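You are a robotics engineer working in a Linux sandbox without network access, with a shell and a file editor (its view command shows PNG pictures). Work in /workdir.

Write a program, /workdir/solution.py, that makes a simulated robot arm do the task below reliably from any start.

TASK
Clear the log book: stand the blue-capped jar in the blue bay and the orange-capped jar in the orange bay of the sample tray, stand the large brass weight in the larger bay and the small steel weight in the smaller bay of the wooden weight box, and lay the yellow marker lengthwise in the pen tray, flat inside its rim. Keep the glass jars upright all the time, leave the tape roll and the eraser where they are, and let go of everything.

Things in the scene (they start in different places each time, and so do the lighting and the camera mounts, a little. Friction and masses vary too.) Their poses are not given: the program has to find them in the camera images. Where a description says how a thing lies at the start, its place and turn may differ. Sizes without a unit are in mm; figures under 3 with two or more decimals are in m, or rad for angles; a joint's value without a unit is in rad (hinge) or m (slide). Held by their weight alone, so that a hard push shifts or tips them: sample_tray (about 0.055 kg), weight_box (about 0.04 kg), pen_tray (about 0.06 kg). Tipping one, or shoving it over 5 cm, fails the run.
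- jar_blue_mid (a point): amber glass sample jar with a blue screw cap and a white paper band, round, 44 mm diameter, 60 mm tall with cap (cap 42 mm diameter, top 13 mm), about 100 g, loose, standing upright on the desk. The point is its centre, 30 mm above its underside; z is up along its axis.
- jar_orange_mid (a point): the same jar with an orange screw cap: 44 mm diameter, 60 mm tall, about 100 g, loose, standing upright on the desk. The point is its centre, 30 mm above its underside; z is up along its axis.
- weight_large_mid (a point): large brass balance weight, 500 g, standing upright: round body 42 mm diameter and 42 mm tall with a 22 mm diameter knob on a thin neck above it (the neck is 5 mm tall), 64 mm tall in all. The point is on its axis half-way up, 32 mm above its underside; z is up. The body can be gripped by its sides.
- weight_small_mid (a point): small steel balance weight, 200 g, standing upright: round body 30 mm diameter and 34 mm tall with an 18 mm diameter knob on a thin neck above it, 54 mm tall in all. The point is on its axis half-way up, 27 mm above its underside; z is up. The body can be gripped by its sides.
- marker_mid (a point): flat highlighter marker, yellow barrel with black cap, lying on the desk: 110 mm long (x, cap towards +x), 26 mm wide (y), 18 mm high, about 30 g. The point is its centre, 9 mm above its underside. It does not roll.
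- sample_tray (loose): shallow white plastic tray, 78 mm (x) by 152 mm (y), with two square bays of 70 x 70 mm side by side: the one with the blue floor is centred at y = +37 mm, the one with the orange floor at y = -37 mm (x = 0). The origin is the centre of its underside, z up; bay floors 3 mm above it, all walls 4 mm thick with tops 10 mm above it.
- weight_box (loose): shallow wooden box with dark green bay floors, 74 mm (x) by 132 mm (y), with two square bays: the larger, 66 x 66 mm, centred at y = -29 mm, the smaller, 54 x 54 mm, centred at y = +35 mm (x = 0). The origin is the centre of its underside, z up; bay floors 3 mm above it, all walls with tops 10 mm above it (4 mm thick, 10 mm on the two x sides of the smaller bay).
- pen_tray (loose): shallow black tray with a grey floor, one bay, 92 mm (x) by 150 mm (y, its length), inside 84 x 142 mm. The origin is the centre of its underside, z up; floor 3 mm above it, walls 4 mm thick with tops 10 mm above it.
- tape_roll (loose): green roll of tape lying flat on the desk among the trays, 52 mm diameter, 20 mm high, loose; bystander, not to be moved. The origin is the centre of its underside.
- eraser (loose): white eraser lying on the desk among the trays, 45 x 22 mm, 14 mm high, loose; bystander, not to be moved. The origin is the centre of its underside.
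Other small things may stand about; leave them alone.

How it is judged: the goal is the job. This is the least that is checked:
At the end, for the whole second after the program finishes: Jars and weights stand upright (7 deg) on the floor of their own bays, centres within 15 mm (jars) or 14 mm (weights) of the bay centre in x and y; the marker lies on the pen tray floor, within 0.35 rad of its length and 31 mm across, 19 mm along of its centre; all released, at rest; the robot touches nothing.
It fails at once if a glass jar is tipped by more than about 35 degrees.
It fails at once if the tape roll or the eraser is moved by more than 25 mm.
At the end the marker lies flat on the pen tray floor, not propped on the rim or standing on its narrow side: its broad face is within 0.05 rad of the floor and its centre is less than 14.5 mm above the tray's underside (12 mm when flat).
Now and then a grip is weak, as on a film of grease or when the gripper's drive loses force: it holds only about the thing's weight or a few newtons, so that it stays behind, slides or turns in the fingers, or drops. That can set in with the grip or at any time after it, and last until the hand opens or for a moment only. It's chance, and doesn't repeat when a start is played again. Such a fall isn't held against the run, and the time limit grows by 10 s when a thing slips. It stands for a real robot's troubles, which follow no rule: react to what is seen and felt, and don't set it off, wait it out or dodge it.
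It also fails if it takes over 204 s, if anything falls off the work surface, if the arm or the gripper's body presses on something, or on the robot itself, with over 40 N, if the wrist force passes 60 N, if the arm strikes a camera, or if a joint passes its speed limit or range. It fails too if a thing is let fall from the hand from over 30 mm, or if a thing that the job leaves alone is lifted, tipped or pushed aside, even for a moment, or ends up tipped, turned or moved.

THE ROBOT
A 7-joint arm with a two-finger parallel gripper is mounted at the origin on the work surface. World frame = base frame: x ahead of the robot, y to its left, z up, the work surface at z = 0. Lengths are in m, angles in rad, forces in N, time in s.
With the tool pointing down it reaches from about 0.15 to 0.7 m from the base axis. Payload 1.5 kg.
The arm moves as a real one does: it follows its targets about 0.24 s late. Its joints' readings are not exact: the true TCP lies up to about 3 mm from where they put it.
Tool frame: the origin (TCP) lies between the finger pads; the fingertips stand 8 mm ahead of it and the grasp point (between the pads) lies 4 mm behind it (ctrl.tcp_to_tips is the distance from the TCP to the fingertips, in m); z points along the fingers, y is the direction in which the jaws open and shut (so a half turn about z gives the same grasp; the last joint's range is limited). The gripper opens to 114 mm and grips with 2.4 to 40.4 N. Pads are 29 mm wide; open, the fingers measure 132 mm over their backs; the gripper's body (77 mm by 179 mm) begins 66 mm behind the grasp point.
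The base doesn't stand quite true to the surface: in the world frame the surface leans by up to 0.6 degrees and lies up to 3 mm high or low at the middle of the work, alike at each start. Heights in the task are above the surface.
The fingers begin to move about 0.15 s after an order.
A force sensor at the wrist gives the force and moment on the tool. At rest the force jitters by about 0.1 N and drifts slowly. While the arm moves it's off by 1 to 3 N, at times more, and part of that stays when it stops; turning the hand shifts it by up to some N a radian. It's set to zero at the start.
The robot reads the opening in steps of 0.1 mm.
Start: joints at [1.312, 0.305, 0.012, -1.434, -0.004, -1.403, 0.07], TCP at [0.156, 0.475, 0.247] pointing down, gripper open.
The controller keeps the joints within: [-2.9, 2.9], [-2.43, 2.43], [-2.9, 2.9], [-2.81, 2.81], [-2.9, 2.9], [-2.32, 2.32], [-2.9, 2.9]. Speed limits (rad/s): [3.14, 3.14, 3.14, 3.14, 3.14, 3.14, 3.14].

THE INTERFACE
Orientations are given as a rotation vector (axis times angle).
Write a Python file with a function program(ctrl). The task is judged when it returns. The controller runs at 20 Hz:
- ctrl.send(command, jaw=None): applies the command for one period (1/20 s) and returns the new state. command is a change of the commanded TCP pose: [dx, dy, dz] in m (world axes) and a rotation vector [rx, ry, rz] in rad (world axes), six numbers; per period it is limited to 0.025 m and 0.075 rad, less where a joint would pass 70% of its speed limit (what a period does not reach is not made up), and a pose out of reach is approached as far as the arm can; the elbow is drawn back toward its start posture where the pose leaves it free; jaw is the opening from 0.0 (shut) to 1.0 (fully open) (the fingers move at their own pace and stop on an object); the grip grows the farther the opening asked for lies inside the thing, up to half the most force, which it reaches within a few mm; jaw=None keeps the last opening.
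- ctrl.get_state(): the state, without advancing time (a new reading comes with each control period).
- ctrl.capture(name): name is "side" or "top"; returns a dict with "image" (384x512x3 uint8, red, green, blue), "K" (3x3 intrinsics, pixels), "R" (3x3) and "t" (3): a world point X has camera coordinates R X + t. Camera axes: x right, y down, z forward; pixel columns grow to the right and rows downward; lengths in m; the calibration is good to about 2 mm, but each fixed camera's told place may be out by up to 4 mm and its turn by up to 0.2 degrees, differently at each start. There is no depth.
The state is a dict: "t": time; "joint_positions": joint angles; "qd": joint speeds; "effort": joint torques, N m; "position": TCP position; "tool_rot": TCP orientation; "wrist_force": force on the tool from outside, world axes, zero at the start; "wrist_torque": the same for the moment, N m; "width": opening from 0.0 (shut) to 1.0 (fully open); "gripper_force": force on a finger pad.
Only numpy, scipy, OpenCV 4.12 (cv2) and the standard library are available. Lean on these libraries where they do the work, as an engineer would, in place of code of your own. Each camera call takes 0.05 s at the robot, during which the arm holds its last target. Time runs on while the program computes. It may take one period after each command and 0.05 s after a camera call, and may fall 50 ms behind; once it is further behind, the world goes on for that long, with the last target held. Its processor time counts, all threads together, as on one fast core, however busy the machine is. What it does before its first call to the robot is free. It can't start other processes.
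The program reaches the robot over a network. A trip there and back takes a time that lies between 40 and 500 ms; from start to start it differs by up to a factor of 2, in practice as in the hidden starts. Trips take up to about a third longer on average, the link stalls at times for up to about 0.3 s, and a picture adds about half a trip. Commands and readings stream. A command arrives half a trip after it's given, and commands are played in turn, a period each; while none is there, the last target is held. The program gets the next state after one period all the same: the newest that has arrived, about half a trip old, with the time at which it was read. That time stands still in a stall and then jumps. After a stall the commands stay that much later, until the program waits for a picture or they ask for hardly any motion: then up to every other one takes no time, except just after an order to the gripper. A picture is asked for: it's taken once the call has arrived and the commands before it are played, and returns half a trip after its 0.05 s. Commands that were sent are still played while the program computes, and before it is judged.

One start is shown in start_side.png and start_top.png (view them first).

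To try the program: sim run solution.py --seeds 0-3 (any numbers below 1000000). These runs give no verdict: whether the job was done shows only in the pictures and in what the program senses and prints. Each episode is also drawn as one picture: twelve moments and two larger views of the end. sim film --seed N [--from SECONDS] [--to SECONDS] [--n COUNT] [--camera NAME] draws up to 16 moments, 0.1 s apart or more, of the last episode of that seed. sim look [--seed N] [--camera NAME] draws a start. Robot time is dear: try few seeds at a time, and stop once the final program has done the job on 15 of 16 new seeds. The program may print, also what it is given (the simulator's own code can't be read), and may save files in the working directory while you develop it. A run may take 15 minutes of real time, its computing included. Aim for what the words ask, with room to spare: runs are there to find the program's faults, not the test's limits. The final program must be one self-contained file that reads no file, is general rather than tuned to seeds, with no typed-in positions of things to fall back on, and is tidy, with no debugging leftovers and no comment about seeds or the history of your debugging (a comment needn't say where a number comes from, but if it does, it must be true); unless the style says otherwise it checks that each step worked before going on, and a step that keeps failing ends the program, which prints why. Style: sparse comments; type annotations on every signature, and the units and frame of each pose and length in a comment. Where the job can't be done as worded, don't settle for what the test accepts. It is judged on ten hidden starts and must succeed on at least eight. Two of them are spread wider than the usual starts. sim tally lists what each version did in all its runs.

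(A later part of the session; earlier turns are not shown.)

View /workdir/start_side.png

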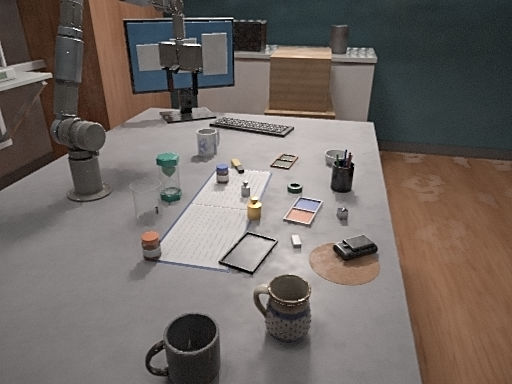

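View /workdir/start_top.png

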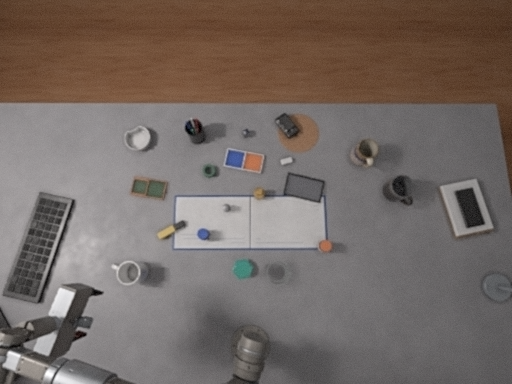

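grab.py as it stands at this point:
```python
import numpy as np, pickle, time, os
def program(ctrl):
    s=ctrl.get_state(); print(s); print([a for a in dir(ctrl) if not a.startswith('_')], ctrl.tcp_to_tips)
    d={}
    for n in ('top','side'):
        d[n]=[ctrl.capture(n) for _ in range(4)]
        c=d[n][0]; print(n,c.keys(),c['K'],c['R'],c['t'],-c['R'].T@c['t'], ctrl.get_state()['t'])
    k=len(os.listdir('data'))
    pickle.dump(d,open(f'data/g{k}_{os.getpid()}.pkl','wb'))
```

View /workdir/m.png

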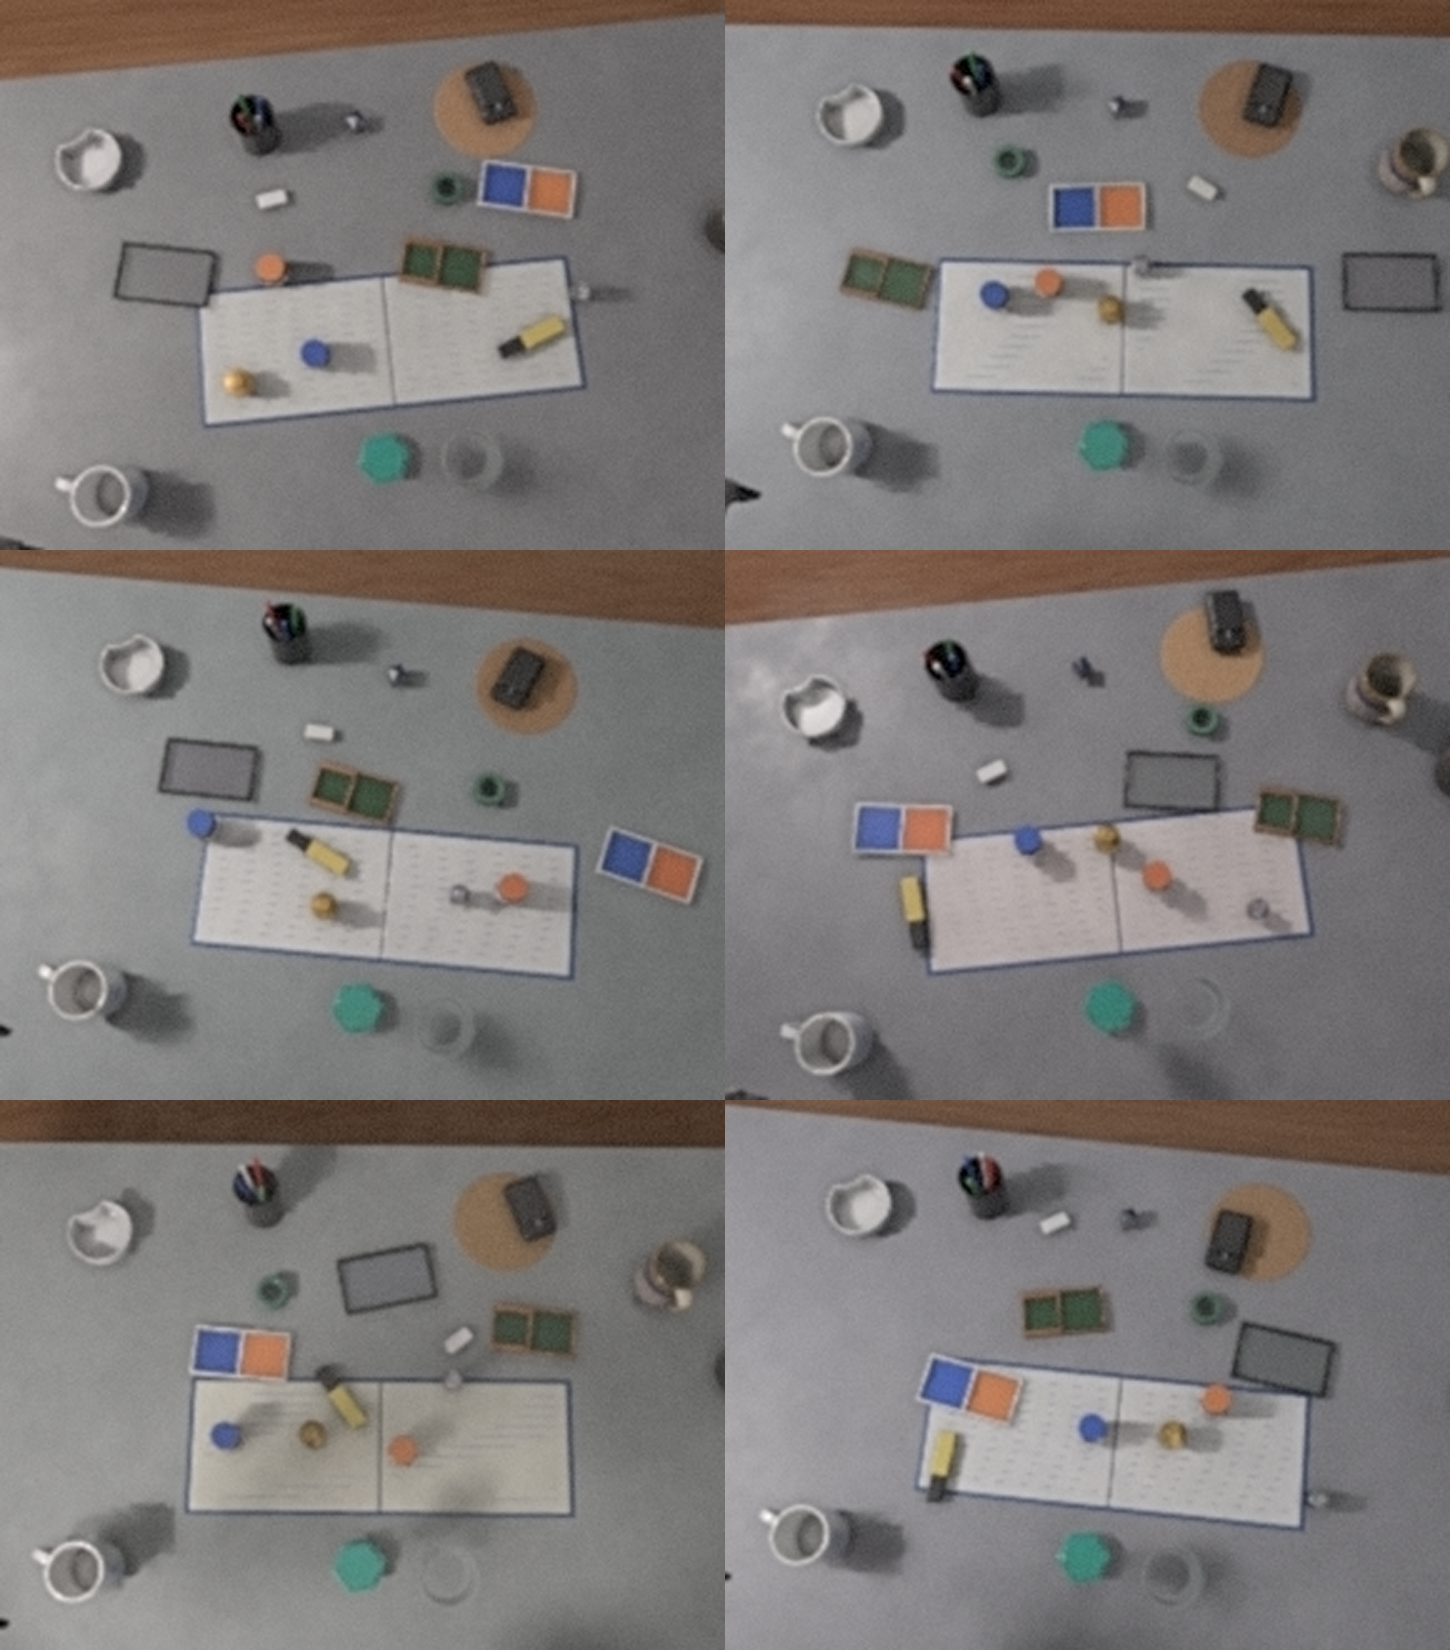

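```bash
cd /workdir; mv data/g0* data/s0.pkl; cat > grab.py <<'E'
import numpy as np, pickle
def program(ctrl):
    d={}
    for n in ('top','side'):
        d[n]=[ctrl.capture(n) for _ in range(3)]
    pickle.dump(d,open('data/last.pkl','wb'))
    print(ctrl.get_state()['t'])
E
for s in $(seq 1 19); do sim run grab.py --seeds $s | tr '\n' ' ' | cut -c1-25; mv data/last.pkl data/s$s.pkl; done
```

```text
seed 1: ran (3.43 s)   pe
seed 2: ran (3.38 s)   pe
seed 3: ran (3.63 s)   pe
seed 4: ran (3.42 s)   pe
seed 5: ran (3.83 s)   pe
seed 6: ran (4.17 s)   pe
seed 7: ran (3.84 s)   pe
seed 8: ran (4.56 s)   pe
seed 9: ran (3.16 s)   pe
seed 10: ran (3.8 s)   pe
seed 11: ran (4.3 s)   pe
seed 12: ran (3.2 s)   pe
seed 13: ran (3.68 s)   p
seed 14: ran (4.12 s)   p
seed 15: ran (4.18 s)   p
seed 16: ran (4.32 s)   p
seed 17: ran (4.4 s)   pe
seed 18: ran (3.23 s)   p
seed 19: ran (4.43 s)   p
```

```bash
cd /workdir; cat > dev.py <<'E'
import pickle,numpy as np,cv2
def load(s):
    d=pickle.load(open(f'data/s{s}.pkl','rb'))
    return {n:dict(d[n][0],image=np.mean([c['image'] for c in d[n]],0).astype(np.float32)) for n in d}
def ortho(c,z=0,res=.002,x0=.1,x1=.9,y0=-.55,y1=.55):
    xs=np.arange(x1,x0,-res); ys=np.arange(y1,y0,-res)
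    X,Y=np.meshgrid(xs,ys,indexing='ij'); P=np.stack([X,Y,0*X+z],-1)@c['R'].T+c['t']; p=P@c['K'].T
    return cv2.remap(c['image'],(p[...,0]/p[...,2]).astype('f'),(p[...,1]/p[...,2]).astype('f'),cv2.INTER_CUBIC)
def save(n,im): cv2.imwrite(n,np.clip(im[...,::-1] if im.ndim==3 else im,0,255).astype('u1'))
def grid(ims,n):
    ims=list(ims)
    while len(ims)%n: ims.append(ims[0]*0)
    return np.vstack([np.hstack(ims[i:i+n]) for i in range(0,len(ims),n)])
E
python3 -c "
from dev import *
T=[ortho(load(s)['top']) for s in range(20)]
save('m.png',grid(T[8:],3))
m=np.mean(T,0); m=cv2.resize(m,None,fx=2.5,fy=2.5)
for x in np.arange(.1,.91,.1): cv2.putText(m,'%.1f'%x,(0,int((.9-x)*1250)),0,.5,(255,0,0)); m[min(int((.9-x)*1250),999),::4]=255
for y in np.arange(-.5,.51,.1): cv2.putText(m,'%.1f'%y,(int((.55-y)*1250),20),0,.5,(255,0,0)); m[::4,int((.55-y)*1250)]=255
save('t.png',m)
save('s.png',grid([cv2.resize(load(s)['side']['image'][110:310,100:390],None,fx=2,fy=2,interpolation=cv2.INTER_CUBIC) for s in range(2,14)],3))
for s in range(20):
  d=load(s); print(s,[(np.round(-c['R'].T@c['t'],3),round(c['K'][0,0],1)) for c in d.values()])
"
```

View /workdir/m.png

View /workdir/t.png

View /workdir/s.png

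```text
0 [(array([ 0.31 , -0.014,  1.228]), np.float64(319.3)), (array([ 0.758, -1.023,  0.535]), np.float64(387.4))]
1 [(array([ 0.294, -0.005,  1.252]), np.float64(319.3)), (array([ 0.757, -1.008,  0.55 ]), np.float64(387.4))]
2 [(array([0.304, 0.012, 1.256]), np.float64(319.3)), (array([ 0.754, -1.006,  0.572]), np.float64(387.4))]
3 [(array([ 0.318, -0.004,  1.255]), np.float64(319.3)), (array([ 0.738, -1.001,  0.535]), np.float64(387.4))]
4 [(array([ 0.296, -0.017,  1.254]), np.float64(319.3)), (array([ 0.773, -1.036,  0.564]), np.float64(387.4))]
5 [(array([0.305, 0.007, 1.242]), np.float64(319.3)), (array([ 0.741, -1.01 ,  0.553]), np.float64(387.4))]
6 [(array([ 0.333, -0.019,  1.243]), np.float64(319.3)), (array([ 0.759, -1.023,  0.547]), np.float64(387.4))]
7 [(array([ 0.294, -0.013,  1.234]), np.float64(319.3)), (array([ 0.741, -1.028,  0.553]), np.float64(387.4))]
8 [(array([0.325, 0.005, 1.246]), np.float64(319.3)), (array([ 0.772, -1.02 ,  0.573]), np.float64(387.4))]
9 [(array([ 0.303, -0.006,  1.255]), np.float64(319.3)), (array([ 0.772, -1.007,  0.558]), np.float64(387.4))]
10 [(array([ 0.331, -0.011,  1.26 ]), np.float64(319.3)), (array([ 0.773, -1.004,  0.571]), np.float64(387.4))]
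11 [(array([ 0.302, -0.012,  1.261]), np.float64(319.3)), (array([ 0.764, -1.025,  0.575]), np.float64(387.4))]
12 [(array([0.314, 0.004, 1.243]), np.float64(319.3)), (array([ 0.742, -1.007,  0.567]), np.float64(387.4))]
13 [(array([ 0.329, -0.008,  1.256]), np.float64(319.3)), (array([ 0.746, -1.018,  0.564]), np.float64(387.4))]
14 [(array([ 0.326, -0.006,  1.247]), np.float64(319.3)), (array([ 0.75 , -1.026,  0.553]), np.float64(387.4))]
15 [(array([0.301, 0.   , 1.255]), np.float64(319.3)), (array([ 0.753, -1.013,  0.564]), np.float64(387.4))]
16 [(array([ 0.305, -0.025,  1.251]), np.float64(319.3)), (array([ 0.775, -1.033,  0.537]), np.float64(387.4))]
17 [(array([0.333, 0.007, 1.241]), np.float64(319.3)), (array([ 0.755, -1.031,  0.536]), np.float64(387.4))]
18 [(array([ 0.314, -0.021,  1.254]), np.float64(319.3)), (array([ 0.747, -1.014,  0.567]), np.float64(387.4))]
19 [(array([ 0.326, -0.013,  1.252]), np.float64(319.3)), (array([ 0.757, -1.022,  0.556]), np.float64(387.4))]
```

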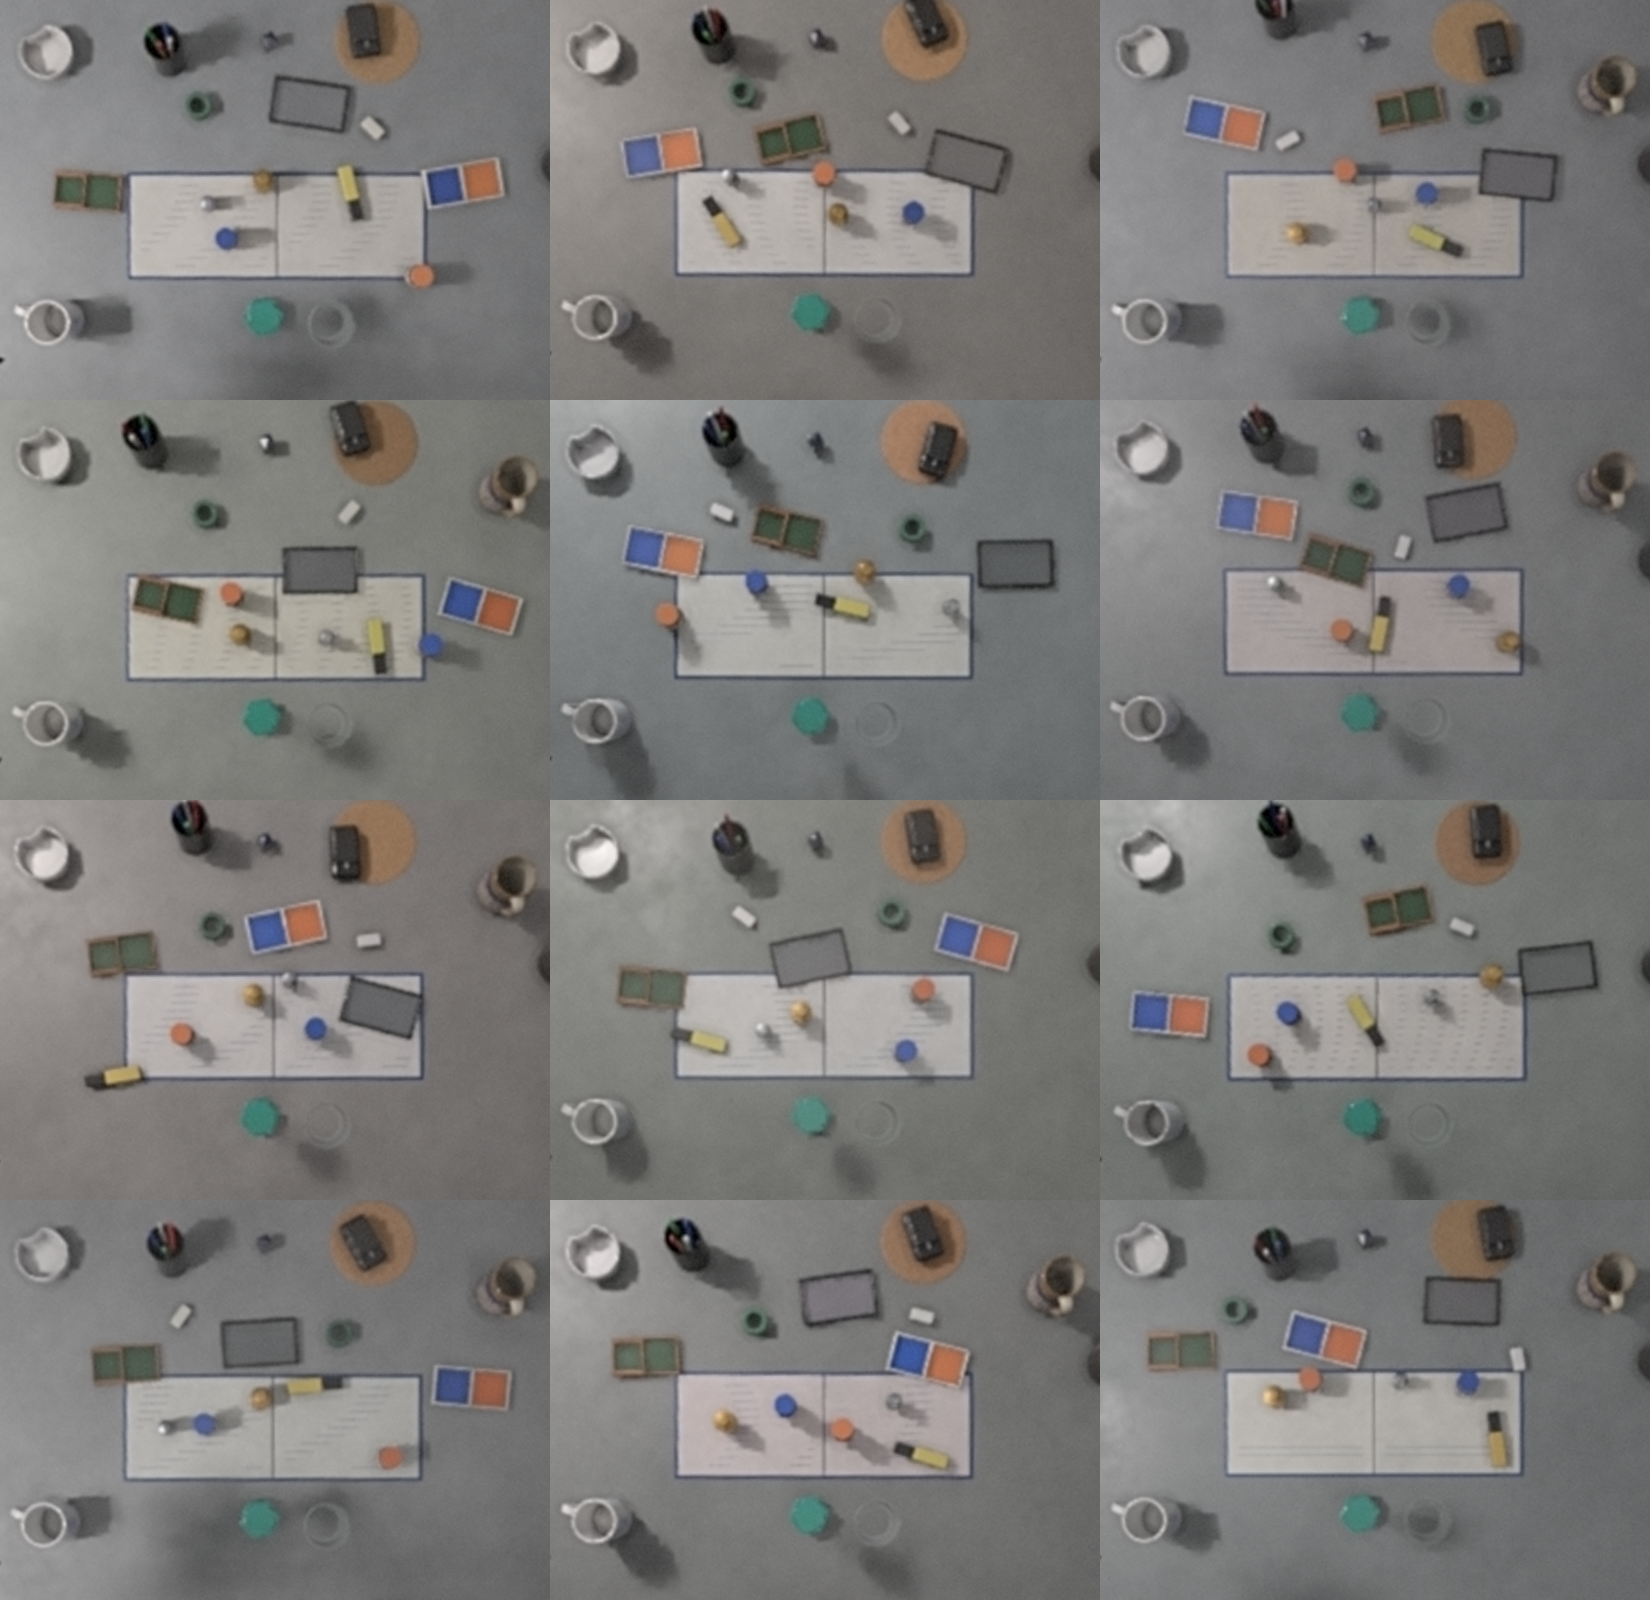

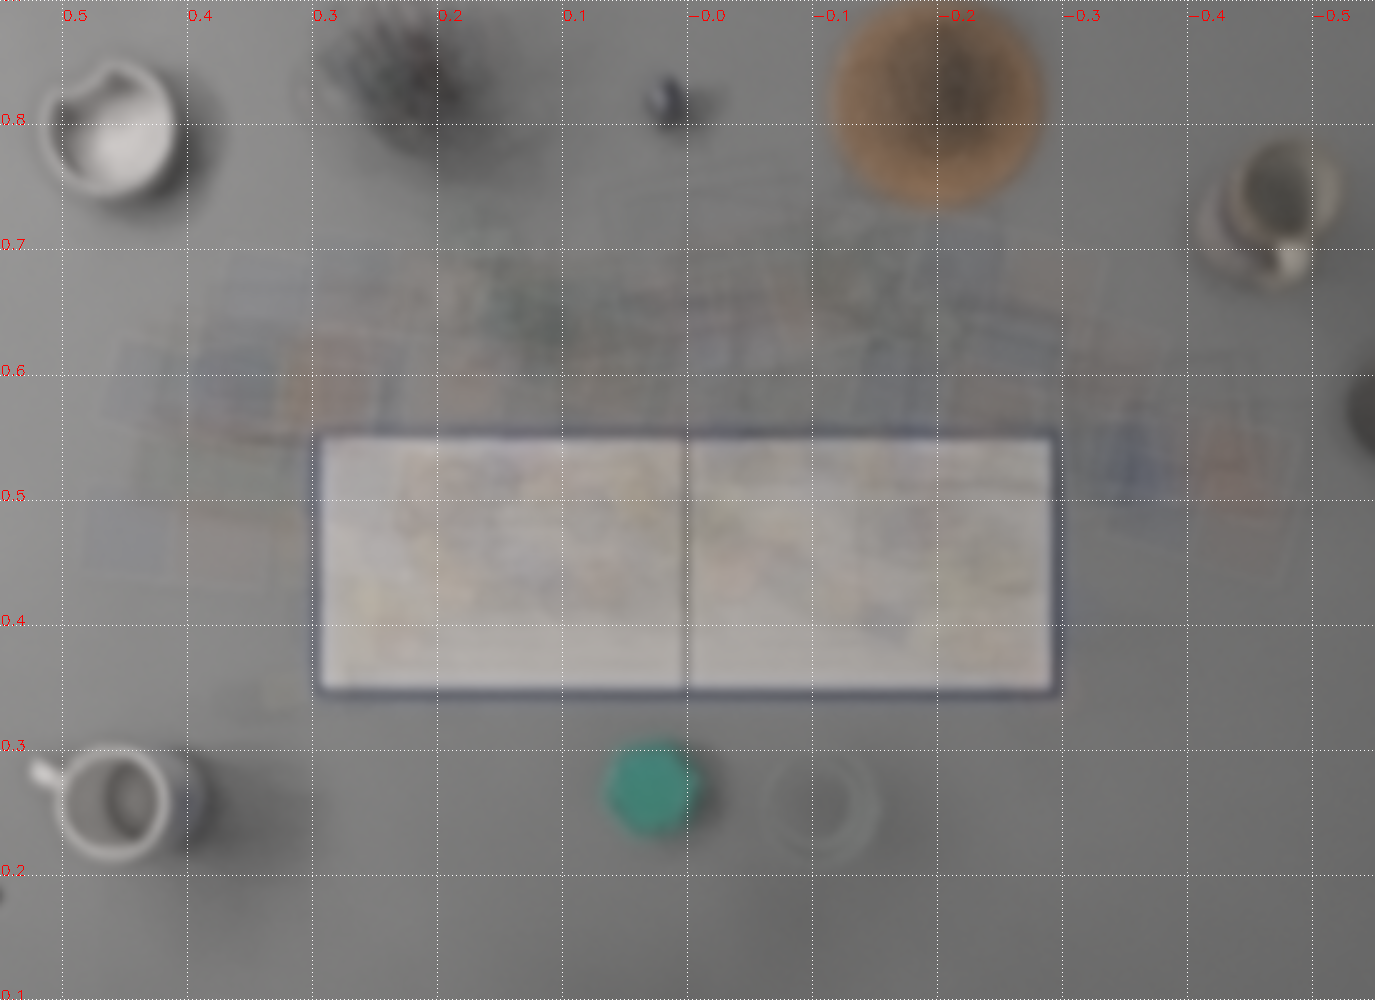

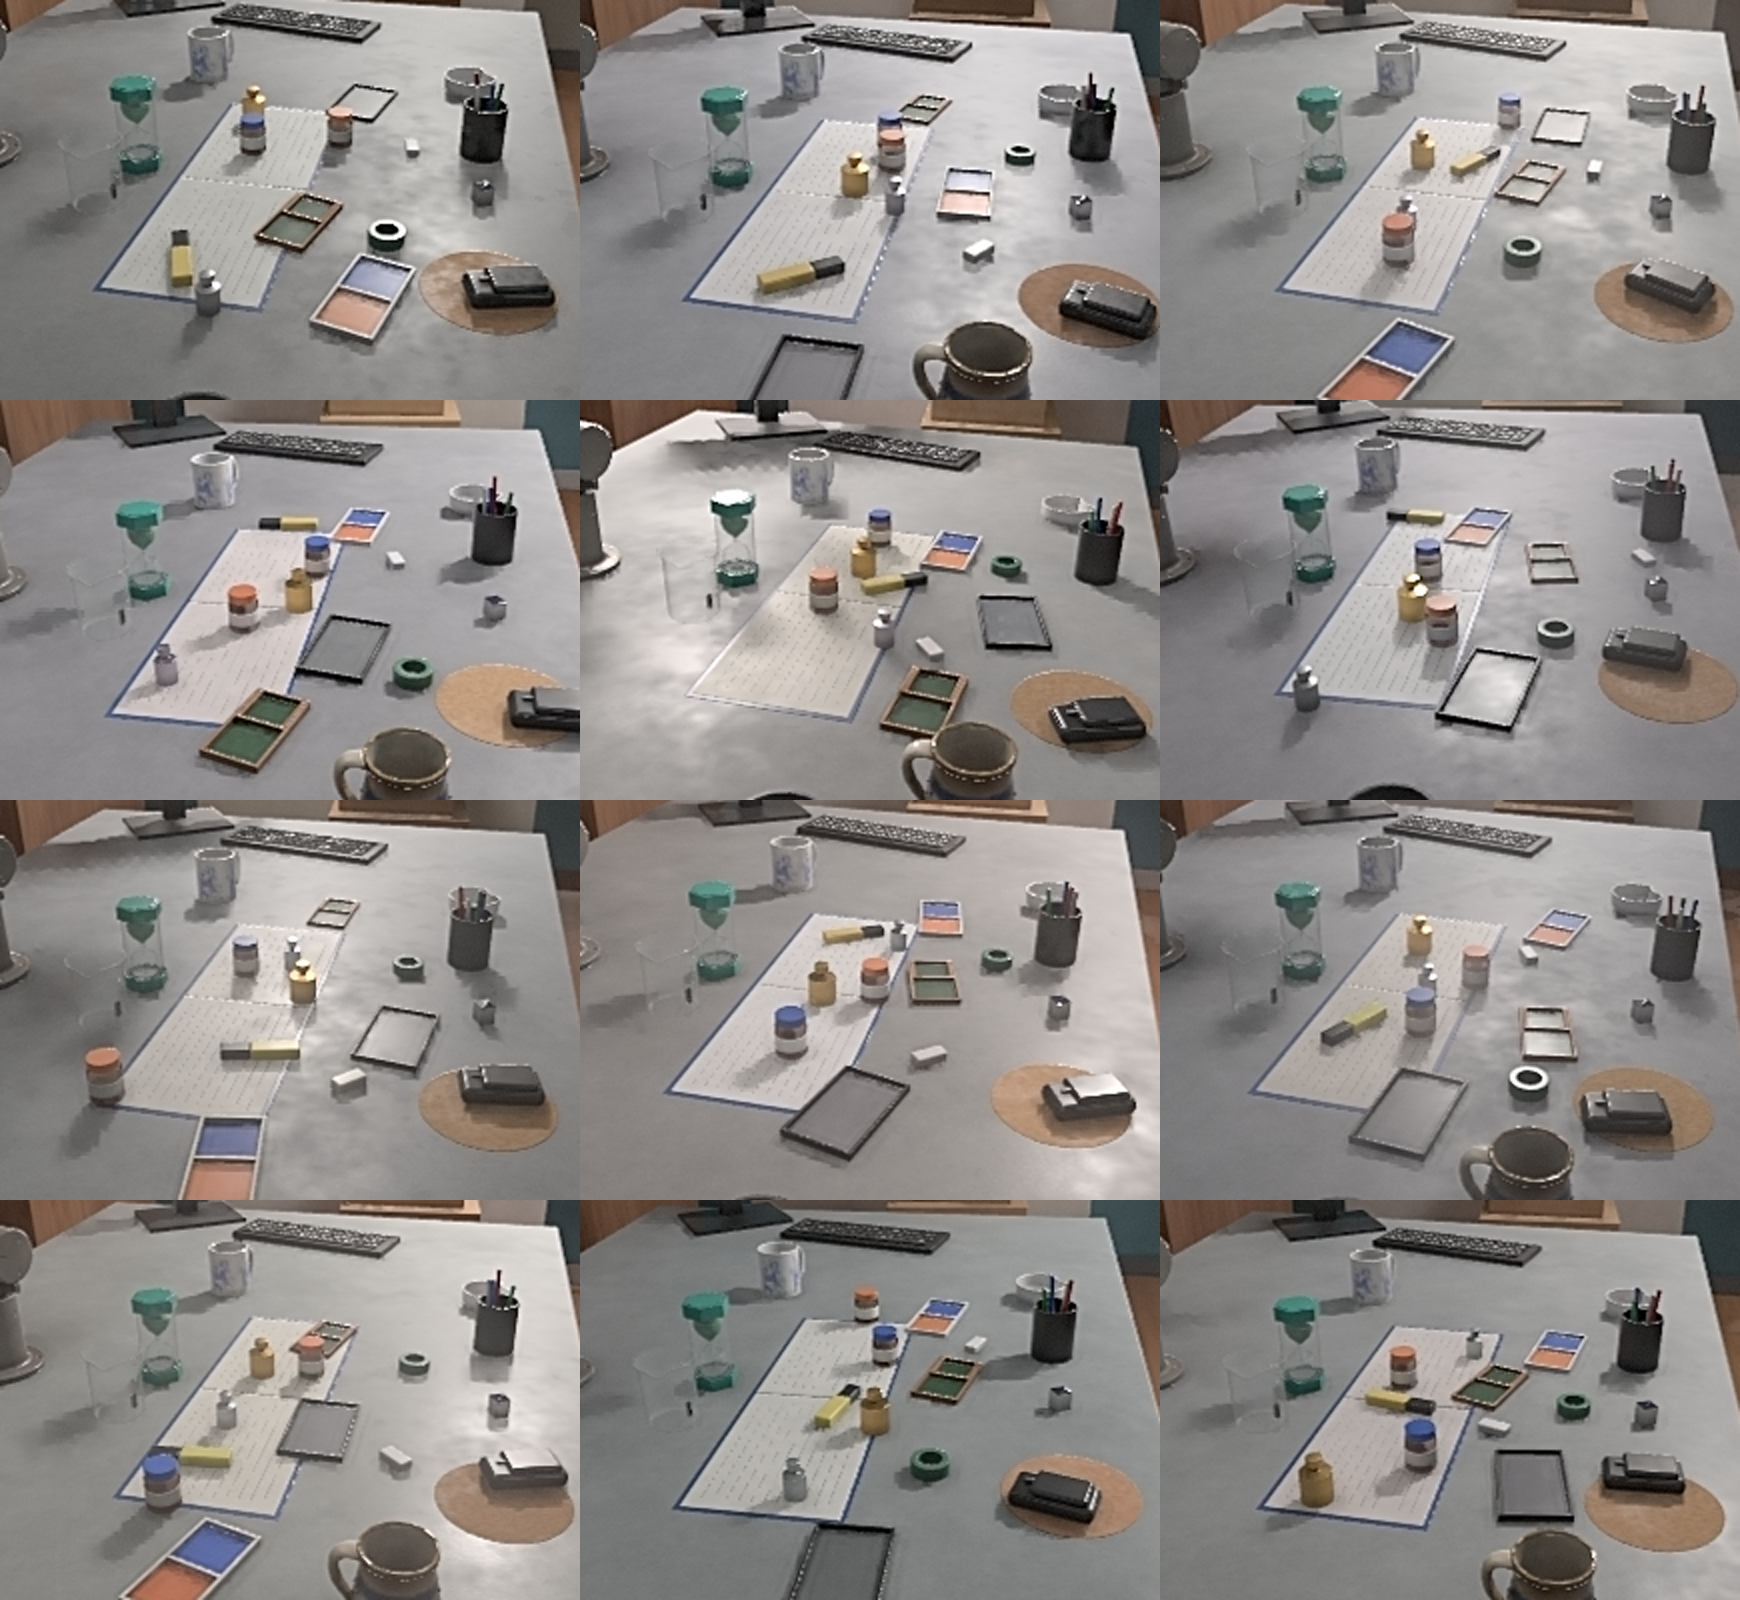

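```bash
cd /workdir; python3 -c "
from dev import *
from scipy.ndimage import map_coordinates
out=[]
for s in range(20):
  o=ortho(load(s)['top'],res=.001).mean(2)
  def low(p): 
    p=cv2.GaussianBlur(p[None].astype('f'),(0,0),2)[0]; i=p[3:-3].argmin()+3; return i+.5*(p[i-1]-p[i+1])/(p[i-1]-2*p[i]+p[i+1])
  def edge(p):
    g=np.abs(np.gradient(p)); return low(-g)
  out.append([.9-.001*(530+edge(np.median(o[530:570,300:800],1))),.55-.001*(530+low(np.median(o[360:540,530:570],0)))])
out=np.array(out)*1000; print(out.mean(0),out.std(0),np.round(out-out.mean(0),1).T)
ims=[]
for s in (0,2,6,7,15,19):
  o=ortho(load(s)['top'],x0=.3,x1=.75,y0=-.5,y1=.5); w=np.median(o,(0,1)); n=o/w
  ims+= [n*100, np.dstack([128+200*(n[...,0]-n[...,1])/n.mean(2),128+200*(n[...,1]-n[...,2])/n.mean(2),128+0*n[...,0]])]
save('m.png',cv2.resize(grid(ims,2),None,fx=1.4,fy=1.4))
"
cat > probe.py <<'E'
import numpy as np, pickle
from scipy.spatial.transform import Rotation as Ro
def program(ctrl):
    L=[];pics=[]
    s=ctrl.get_state(); cmd=s['position'].copy(); Rc=Ro.from_rotvec(s['tool_rot'])
    def send(d,j=None):
        s=ctrl.send(d,j); L.append((cmd.copy(),s)); return s
    def go(p,yaw,v=.25,j=None):
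        nonlocal cmd,Rc
        R=Ro.from_euler('z',yaw)*Ro.from_euler('x',np.pi)
        dr=(R*Rc.inv()).as_rotvec(); dp=np.array(p)-cmd
        n=int(max(np.linalg.norm(dp)/v,np.linalg.norm(dr)/.7,.4)*20*1.5)+1
        u=np.diff((1-np.cos(np.linspace(0,np.pi,n+1)))/2)
        for a in u:
            cmd=cmd+a*dp; send(np.r_[a*dp,a*dr],j)
        Rc=R
        for _ in range(20): s=send(np.zeros(6))
        print(round(s['t'],2),p,np.round((s['position']-cmd)*1000,1),np.round((Ro.from_rotvec(s['tool_rot'])*R.inv()).as_rotvec(),4),np.round(s['joint_positions'],2),np.round(s['wrist_force'],2),s['width'],s['gripper_force'])
    def pic(): pics.append({n:ctrl.capture(n) for n in('top','side')})
    def touch():
        nonlocal cmd
        f0=np.mean([send(np.zeros(6))['wrist_force'] for _ in range(5)],0)
        for i in range(100):
            cmd=cmd+[0,0,-.0003]; s=send([0,0,-.0003,0,0,0])
            if s['wrist_force'][2]-f0[2]>3: break
        for _ in range(12): send(np.zeros(6))
        print('touch',[(round(c[2]*1000,1),round(s['position'][2]*1000,1),round(s['wrist_force'][2]-f0[2],1)) for c,s in L[-24:]])
    go([.4,.25,.22],np.pi/2); go([.42,-.02,.15],0.,j=.6); pic()
    go([.42,-.02,.15],np.pi/2); pic(); go([.42,-.02,.15],0,j=0.2)
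    for p in ([.42,-.02],[.66,-.08],[.38,-.33],[.42,.33]):
        go([*p,.12],0); go([*p,.022],0,v=.15); touch(); go([*p,.12],0)
    pickle.dump((L,pics),open('data/probe.pkl','wb'))
E
sim run probe.py --seeds 0 | sed 's/np.float64//g'
```

View /workdir/m.png

```text
[349.81717309   1.80750923] [3.22333244 2.30476447] [[ 3.4 -4.8  3.2  0.7 -0.9 -0.5 -1.2  0.9 -1.6  5.2  0.8 -4.5 -0.8  6.9
  -2.4 -0.8 -3.9 -4.4  0.4  4.3]
 [ 0.4  3.6 -1.6 -3.3  1.7 -1.4 -1.4 -2.2 -4.2  0.2  1.  -1.5  1.4  2.7
   1.8  0.8 -4.3  3.4  1.3  1.5]]
seed 0: ran (64.82 s)
  peaks (forces smoothed over 0.04 s; joint_speed as a share of its limit): {'wrist_N': 18.5, 'joint_speed': 0.25}
  printed:
    2.95 [0.4, 0.25, 0.22] [3.3 0.9 1.8] [ 0.0041 -0.0035 -0.0032] [ 0.71  0.28 -0.11 -1.55  0.03 -1.31 -0.97] [-0.29  0.18 -0.17] 1.0000262605042016 0.0
    7.35 [0.42, -0.02, 0.15] [3.1 0.7 1.7] [-0.0039 -0.0035 -0.0041] [ 0.25  0.25 -0.25 -1.8   0.07 -1.1  -0.02] [ 1.01 -0.39  0.13] 0.6004114145658264 0.0
    12.44 [0.42, -0.02, 0.15] [2.  0.4 2.2] [ 0.0042 -0.0034 -0.0044] [ 0.03  0.2  -0.01 -1.83  0.01 -1.1  -1.54] [-0.55  0.64 -0.04] 0.6004114145658264 0.0
    17.56 [0.42, -0.02, 0.15] [3.9 0.5 2. ] [-0.004  -0.0048 -0.0046] [ 0.16  0.23 -0.15 -1.81  0.03 -1.1   0.01] [ 0.44 -1.2  -0.48] 0.1998074229691877 0.0
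    19.21 [0.42, -0.02, 0.12] [3.1 0.6 1.8] [-0.0036 -0.0038 -0.0042] [ 0.13  0.26 -0.11 -1.86  0.03 -1.02  0.01] [ 0.84 -0.8  -0.2 ] 0.1998074229691877 0.0
    21.21 [0.42, -0.02, 0.022] [3.2 0.6 2.1] [-0.0035 -0.0044 -0.0042] [ 0.1   0.41 -0.08 -1.98  0.04 -0.75 -0.  ] [ 0.55 -0.69  0.04] 0.1998074229691877 0.0
    touch [((3.4), (8.2), (-0.2)), ((3.1), (7.9), (0.5)), ((2.8), (7.6), (0.2)), ((2.5), (7.2), (-0.1)), ((2.2), (6.9), (-0.1)), ((1.9), (6.6), (-0.0)), ((1.6), (6.4), (-0.2)), ((1.3), (6.0), (-0.0)), ((1.0), (5.8), (-0.3)), ((0.7), (5.4), (0.3)), ((0.4), (5.4), (2.7)), ((0.1), (5.4), (4.7)), ((0.1), (5.3), (7.1)), ((0.1), (5.3), (8.1)), ((0.1), (5.3), (9.9)), ((0.1), (5.3), (11.9)), ((0.1), (5.3), (13.0)), ((0.1), (5.3), (14.6)), ((0.1), (5.2), (15.6)), ((0.1), (5.2), (16.6)), ((0.1), (5.2), (16.7)), ((0.1), (5.2), (17.2)), ((0.1), (5.2), (17.3)), ((0.1), (5.2), (17.5))]
    27.46 [0.42, -0.02, 0.12] [3.  0.4 1.7] [-0.004  -0.004  -0.0044] [ 0.1   0.25 -0.08 -1.87  0.02 -1.02  0.02] [ 0.84 -0.71 -0.19] 0.1998074229691877 0.0
    29.96 [0.66, -0.08, 0.12] [3.2 2.  2.2] [-0.0038 -0.0049 -0.0021] [-0.09  0.75  0.06 -1.05 -0.05 -1.33 -0.04] [ 0.88 -0.36 -0.01] 0.1998074229691877 0.0
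    31.95 [0.66, -0.08, 0.022] [ 3.1 -0.2  2.5] [-0.0056 -0.0044 -0.0049] [-0.1   0.84  0.07 -1.17 -0.06 -1.13 -0.03] [ 0.59 -0.58  0.13] 0.1998074229691877 0.0
    touch [((2.5), (7.2), (-0.1)), ((2.2), (6.9), (0.0)), ((1.9), (6.6), (-0.0)), ((1.6), (6.3), (-0.1)), ((1.3), (6.0), (-0.2)), ((1.0), (5.7), (-0.3)), ((0.7), (5.4), (-0.1)), ((0.4), (5.2), (0.7)), ((0.1), (5.2), (1.5)), ((-0.2), (5.2), (2.3)), ((-0.5), (5.2), (2.9)), ((-0.8), (5.1), (3.9)), ((-0.8), (5.1), (5.0)), ((-0.8), (5.1), (6.4)), ((-0.8), (5.1), (6.9)), ((-0.8), (5.1), (7.7)), ((-0.8), (5.1), (8.1)), ((-0.8), (5.1), (8.7)), ((-0.8), (5.0), (9.1)), ((-0.8), (5.0), (9.3)), ((-0.8), (5.0), (9.6)), ((-0.8), (5.0), (9.9)), ((-0.8), (5.0), (9.9)), ((-0.8), (5.0), (10.0))]
    38.35 [0.66, -0.08, 0.12] [3.1 0.7 1.6] [-0.0034 -0.0039 -0.0046] [-0.11  0.75  0.1  -1.06 -0.07 -1.33 -0.02] [ 1.22 -0.82  0.12] 0.1998074229691877 0.0
    41.65 [0.38, -0.33, 0.12] [3.5 1.  2. ] [-0.0037 -0.0042 -0.0027] [-0.61  0.41 -0.04 -1.64  0.02 -1.09 -0.66] [ 0.73 -0.58 -0.26] 0.1998074229691877 0.0
    43.66 [0.38, -0.33, 0.022] [3.3 0.6 2.1] [-0.0035 -0.0047 -0.0042] [-0.62  0.54 -0.03 -1.75  0.02 -0.85 -0.66] [ 0.47 -0.49  0.22] 0.1998074229691877 0.0
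    touch [((1.9), (6.8), (-0.1)), ((1.6), (6.4), (0.2)), ((1.3), (6.2), (0.1)), ((1.0), (5.9), (0.3)), ((0.7), (5.6), (0.2)), ((0.4), (5.2), (0.2)), ((0.1), (4.9), (-0.2)), ((-0.2), (4.6), (-0.2)), ((-0.5), (4.3), (0.0)), ((-0.8), (4.0), (1.1)), ((-1.1), (4.0), (2.2)), ((-1.4), (4.0), (3.9)), ((-1.4), (4.0), (5.2)), ((-1.4), (3.9), (7.1)), ((-1.4), (3.9), (8.4)), ((-1.4), (3.9), (9.2)), ((-1.4), (3.9), (10.6)), ((-1.4), (3.9), (11.6)), ((-1.4), (3.9), (12.5)), ((-1.4), (3.9), (13.2)), ((-1.4), (3.9), (13.5)), ((-1.4), (3.9), (14.1)), ((-1.4), (3.9), (14.4)), ((-1.4), (3.9), (14.3))]
    50.15 [0.38, -0.33, 0.12] [3.1 0.6 1.7] [-0.0036 -0.0041 -0.0047] [-0.63  0.41 -0.02 -1.64  0.01 -1.09 -0.65] [ 0.85 -0.74  0.01] 0.1998074229691877 0.0
    55.16 [0.42, 0.33, 0.12] [3.2 0.4 2. ] [-0.0039 -0.0043 -0.0048] [ 0.62  0.45  0.16 -1.57 -0.08 -1.13  0.8 ] [ 0.5  -0.73 -0.21] 0.1998074229691877 0.0
    57.16 [0.42, 0.33, 0.022] [2.9 0.4 2. ] [-0.0041 -0.004  -0.0043] [ 0.68  0.58  0.07 -1.66 -0.05 -0.9   0.78] [ 0.68 -0.54  0.28] 0.1998074229691877 0.0
    touch [((4.0), (9.3), (-0.3)), ((3.7), (8.9), (-0.1)), ((3.4), (8.7), (-0.4)), ((3.1), (8.3), (-0.5)), ((2.8), (8.1), (-0.2)), ((2.5), (7.7), (-0.2)), ((2.2), (7.4), (-0.0)), ((1.9), (7.1), (-0.1)), ((1.6), (6.9), (-0.3)), ((1.3), (6.5), (1.3)), ((1.0), (6.6), (1.5)), ((0.7), (6.5), (3.7)), ((0.7), (6.5), (3.9)), ((0.7), (6.5), (5.8)), ((0.7), (6.5), (6.8)), ((0.7), (6.5), (8.0)), ((0.7), (6.4), (8.9)), ((0.7), (6.4), (9.7)), ((0.7), (6.4), (11.0)), ((0.7), (6.4), (11.5)), ((0.7), (6.4), (12.4)), ((0.7), (6.4), (12.8)), ((0.7), (6.4), (13.0)), ((0.7), (6.4), (13.2))]
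    63.3 [0.42, 0.33, 0.12] [3.1 0.4 1.7] [-0.0041 -0.004  -0.0044] [ 0.72  0.47  0.01 -1.54 -0.01 -1.13  0.74] [ 1.19 -0.54  0.05] 0.1998074229691877 0.0
seed 0 drawn, picture: /workdir/pics/film_21_0.png
1 run
```

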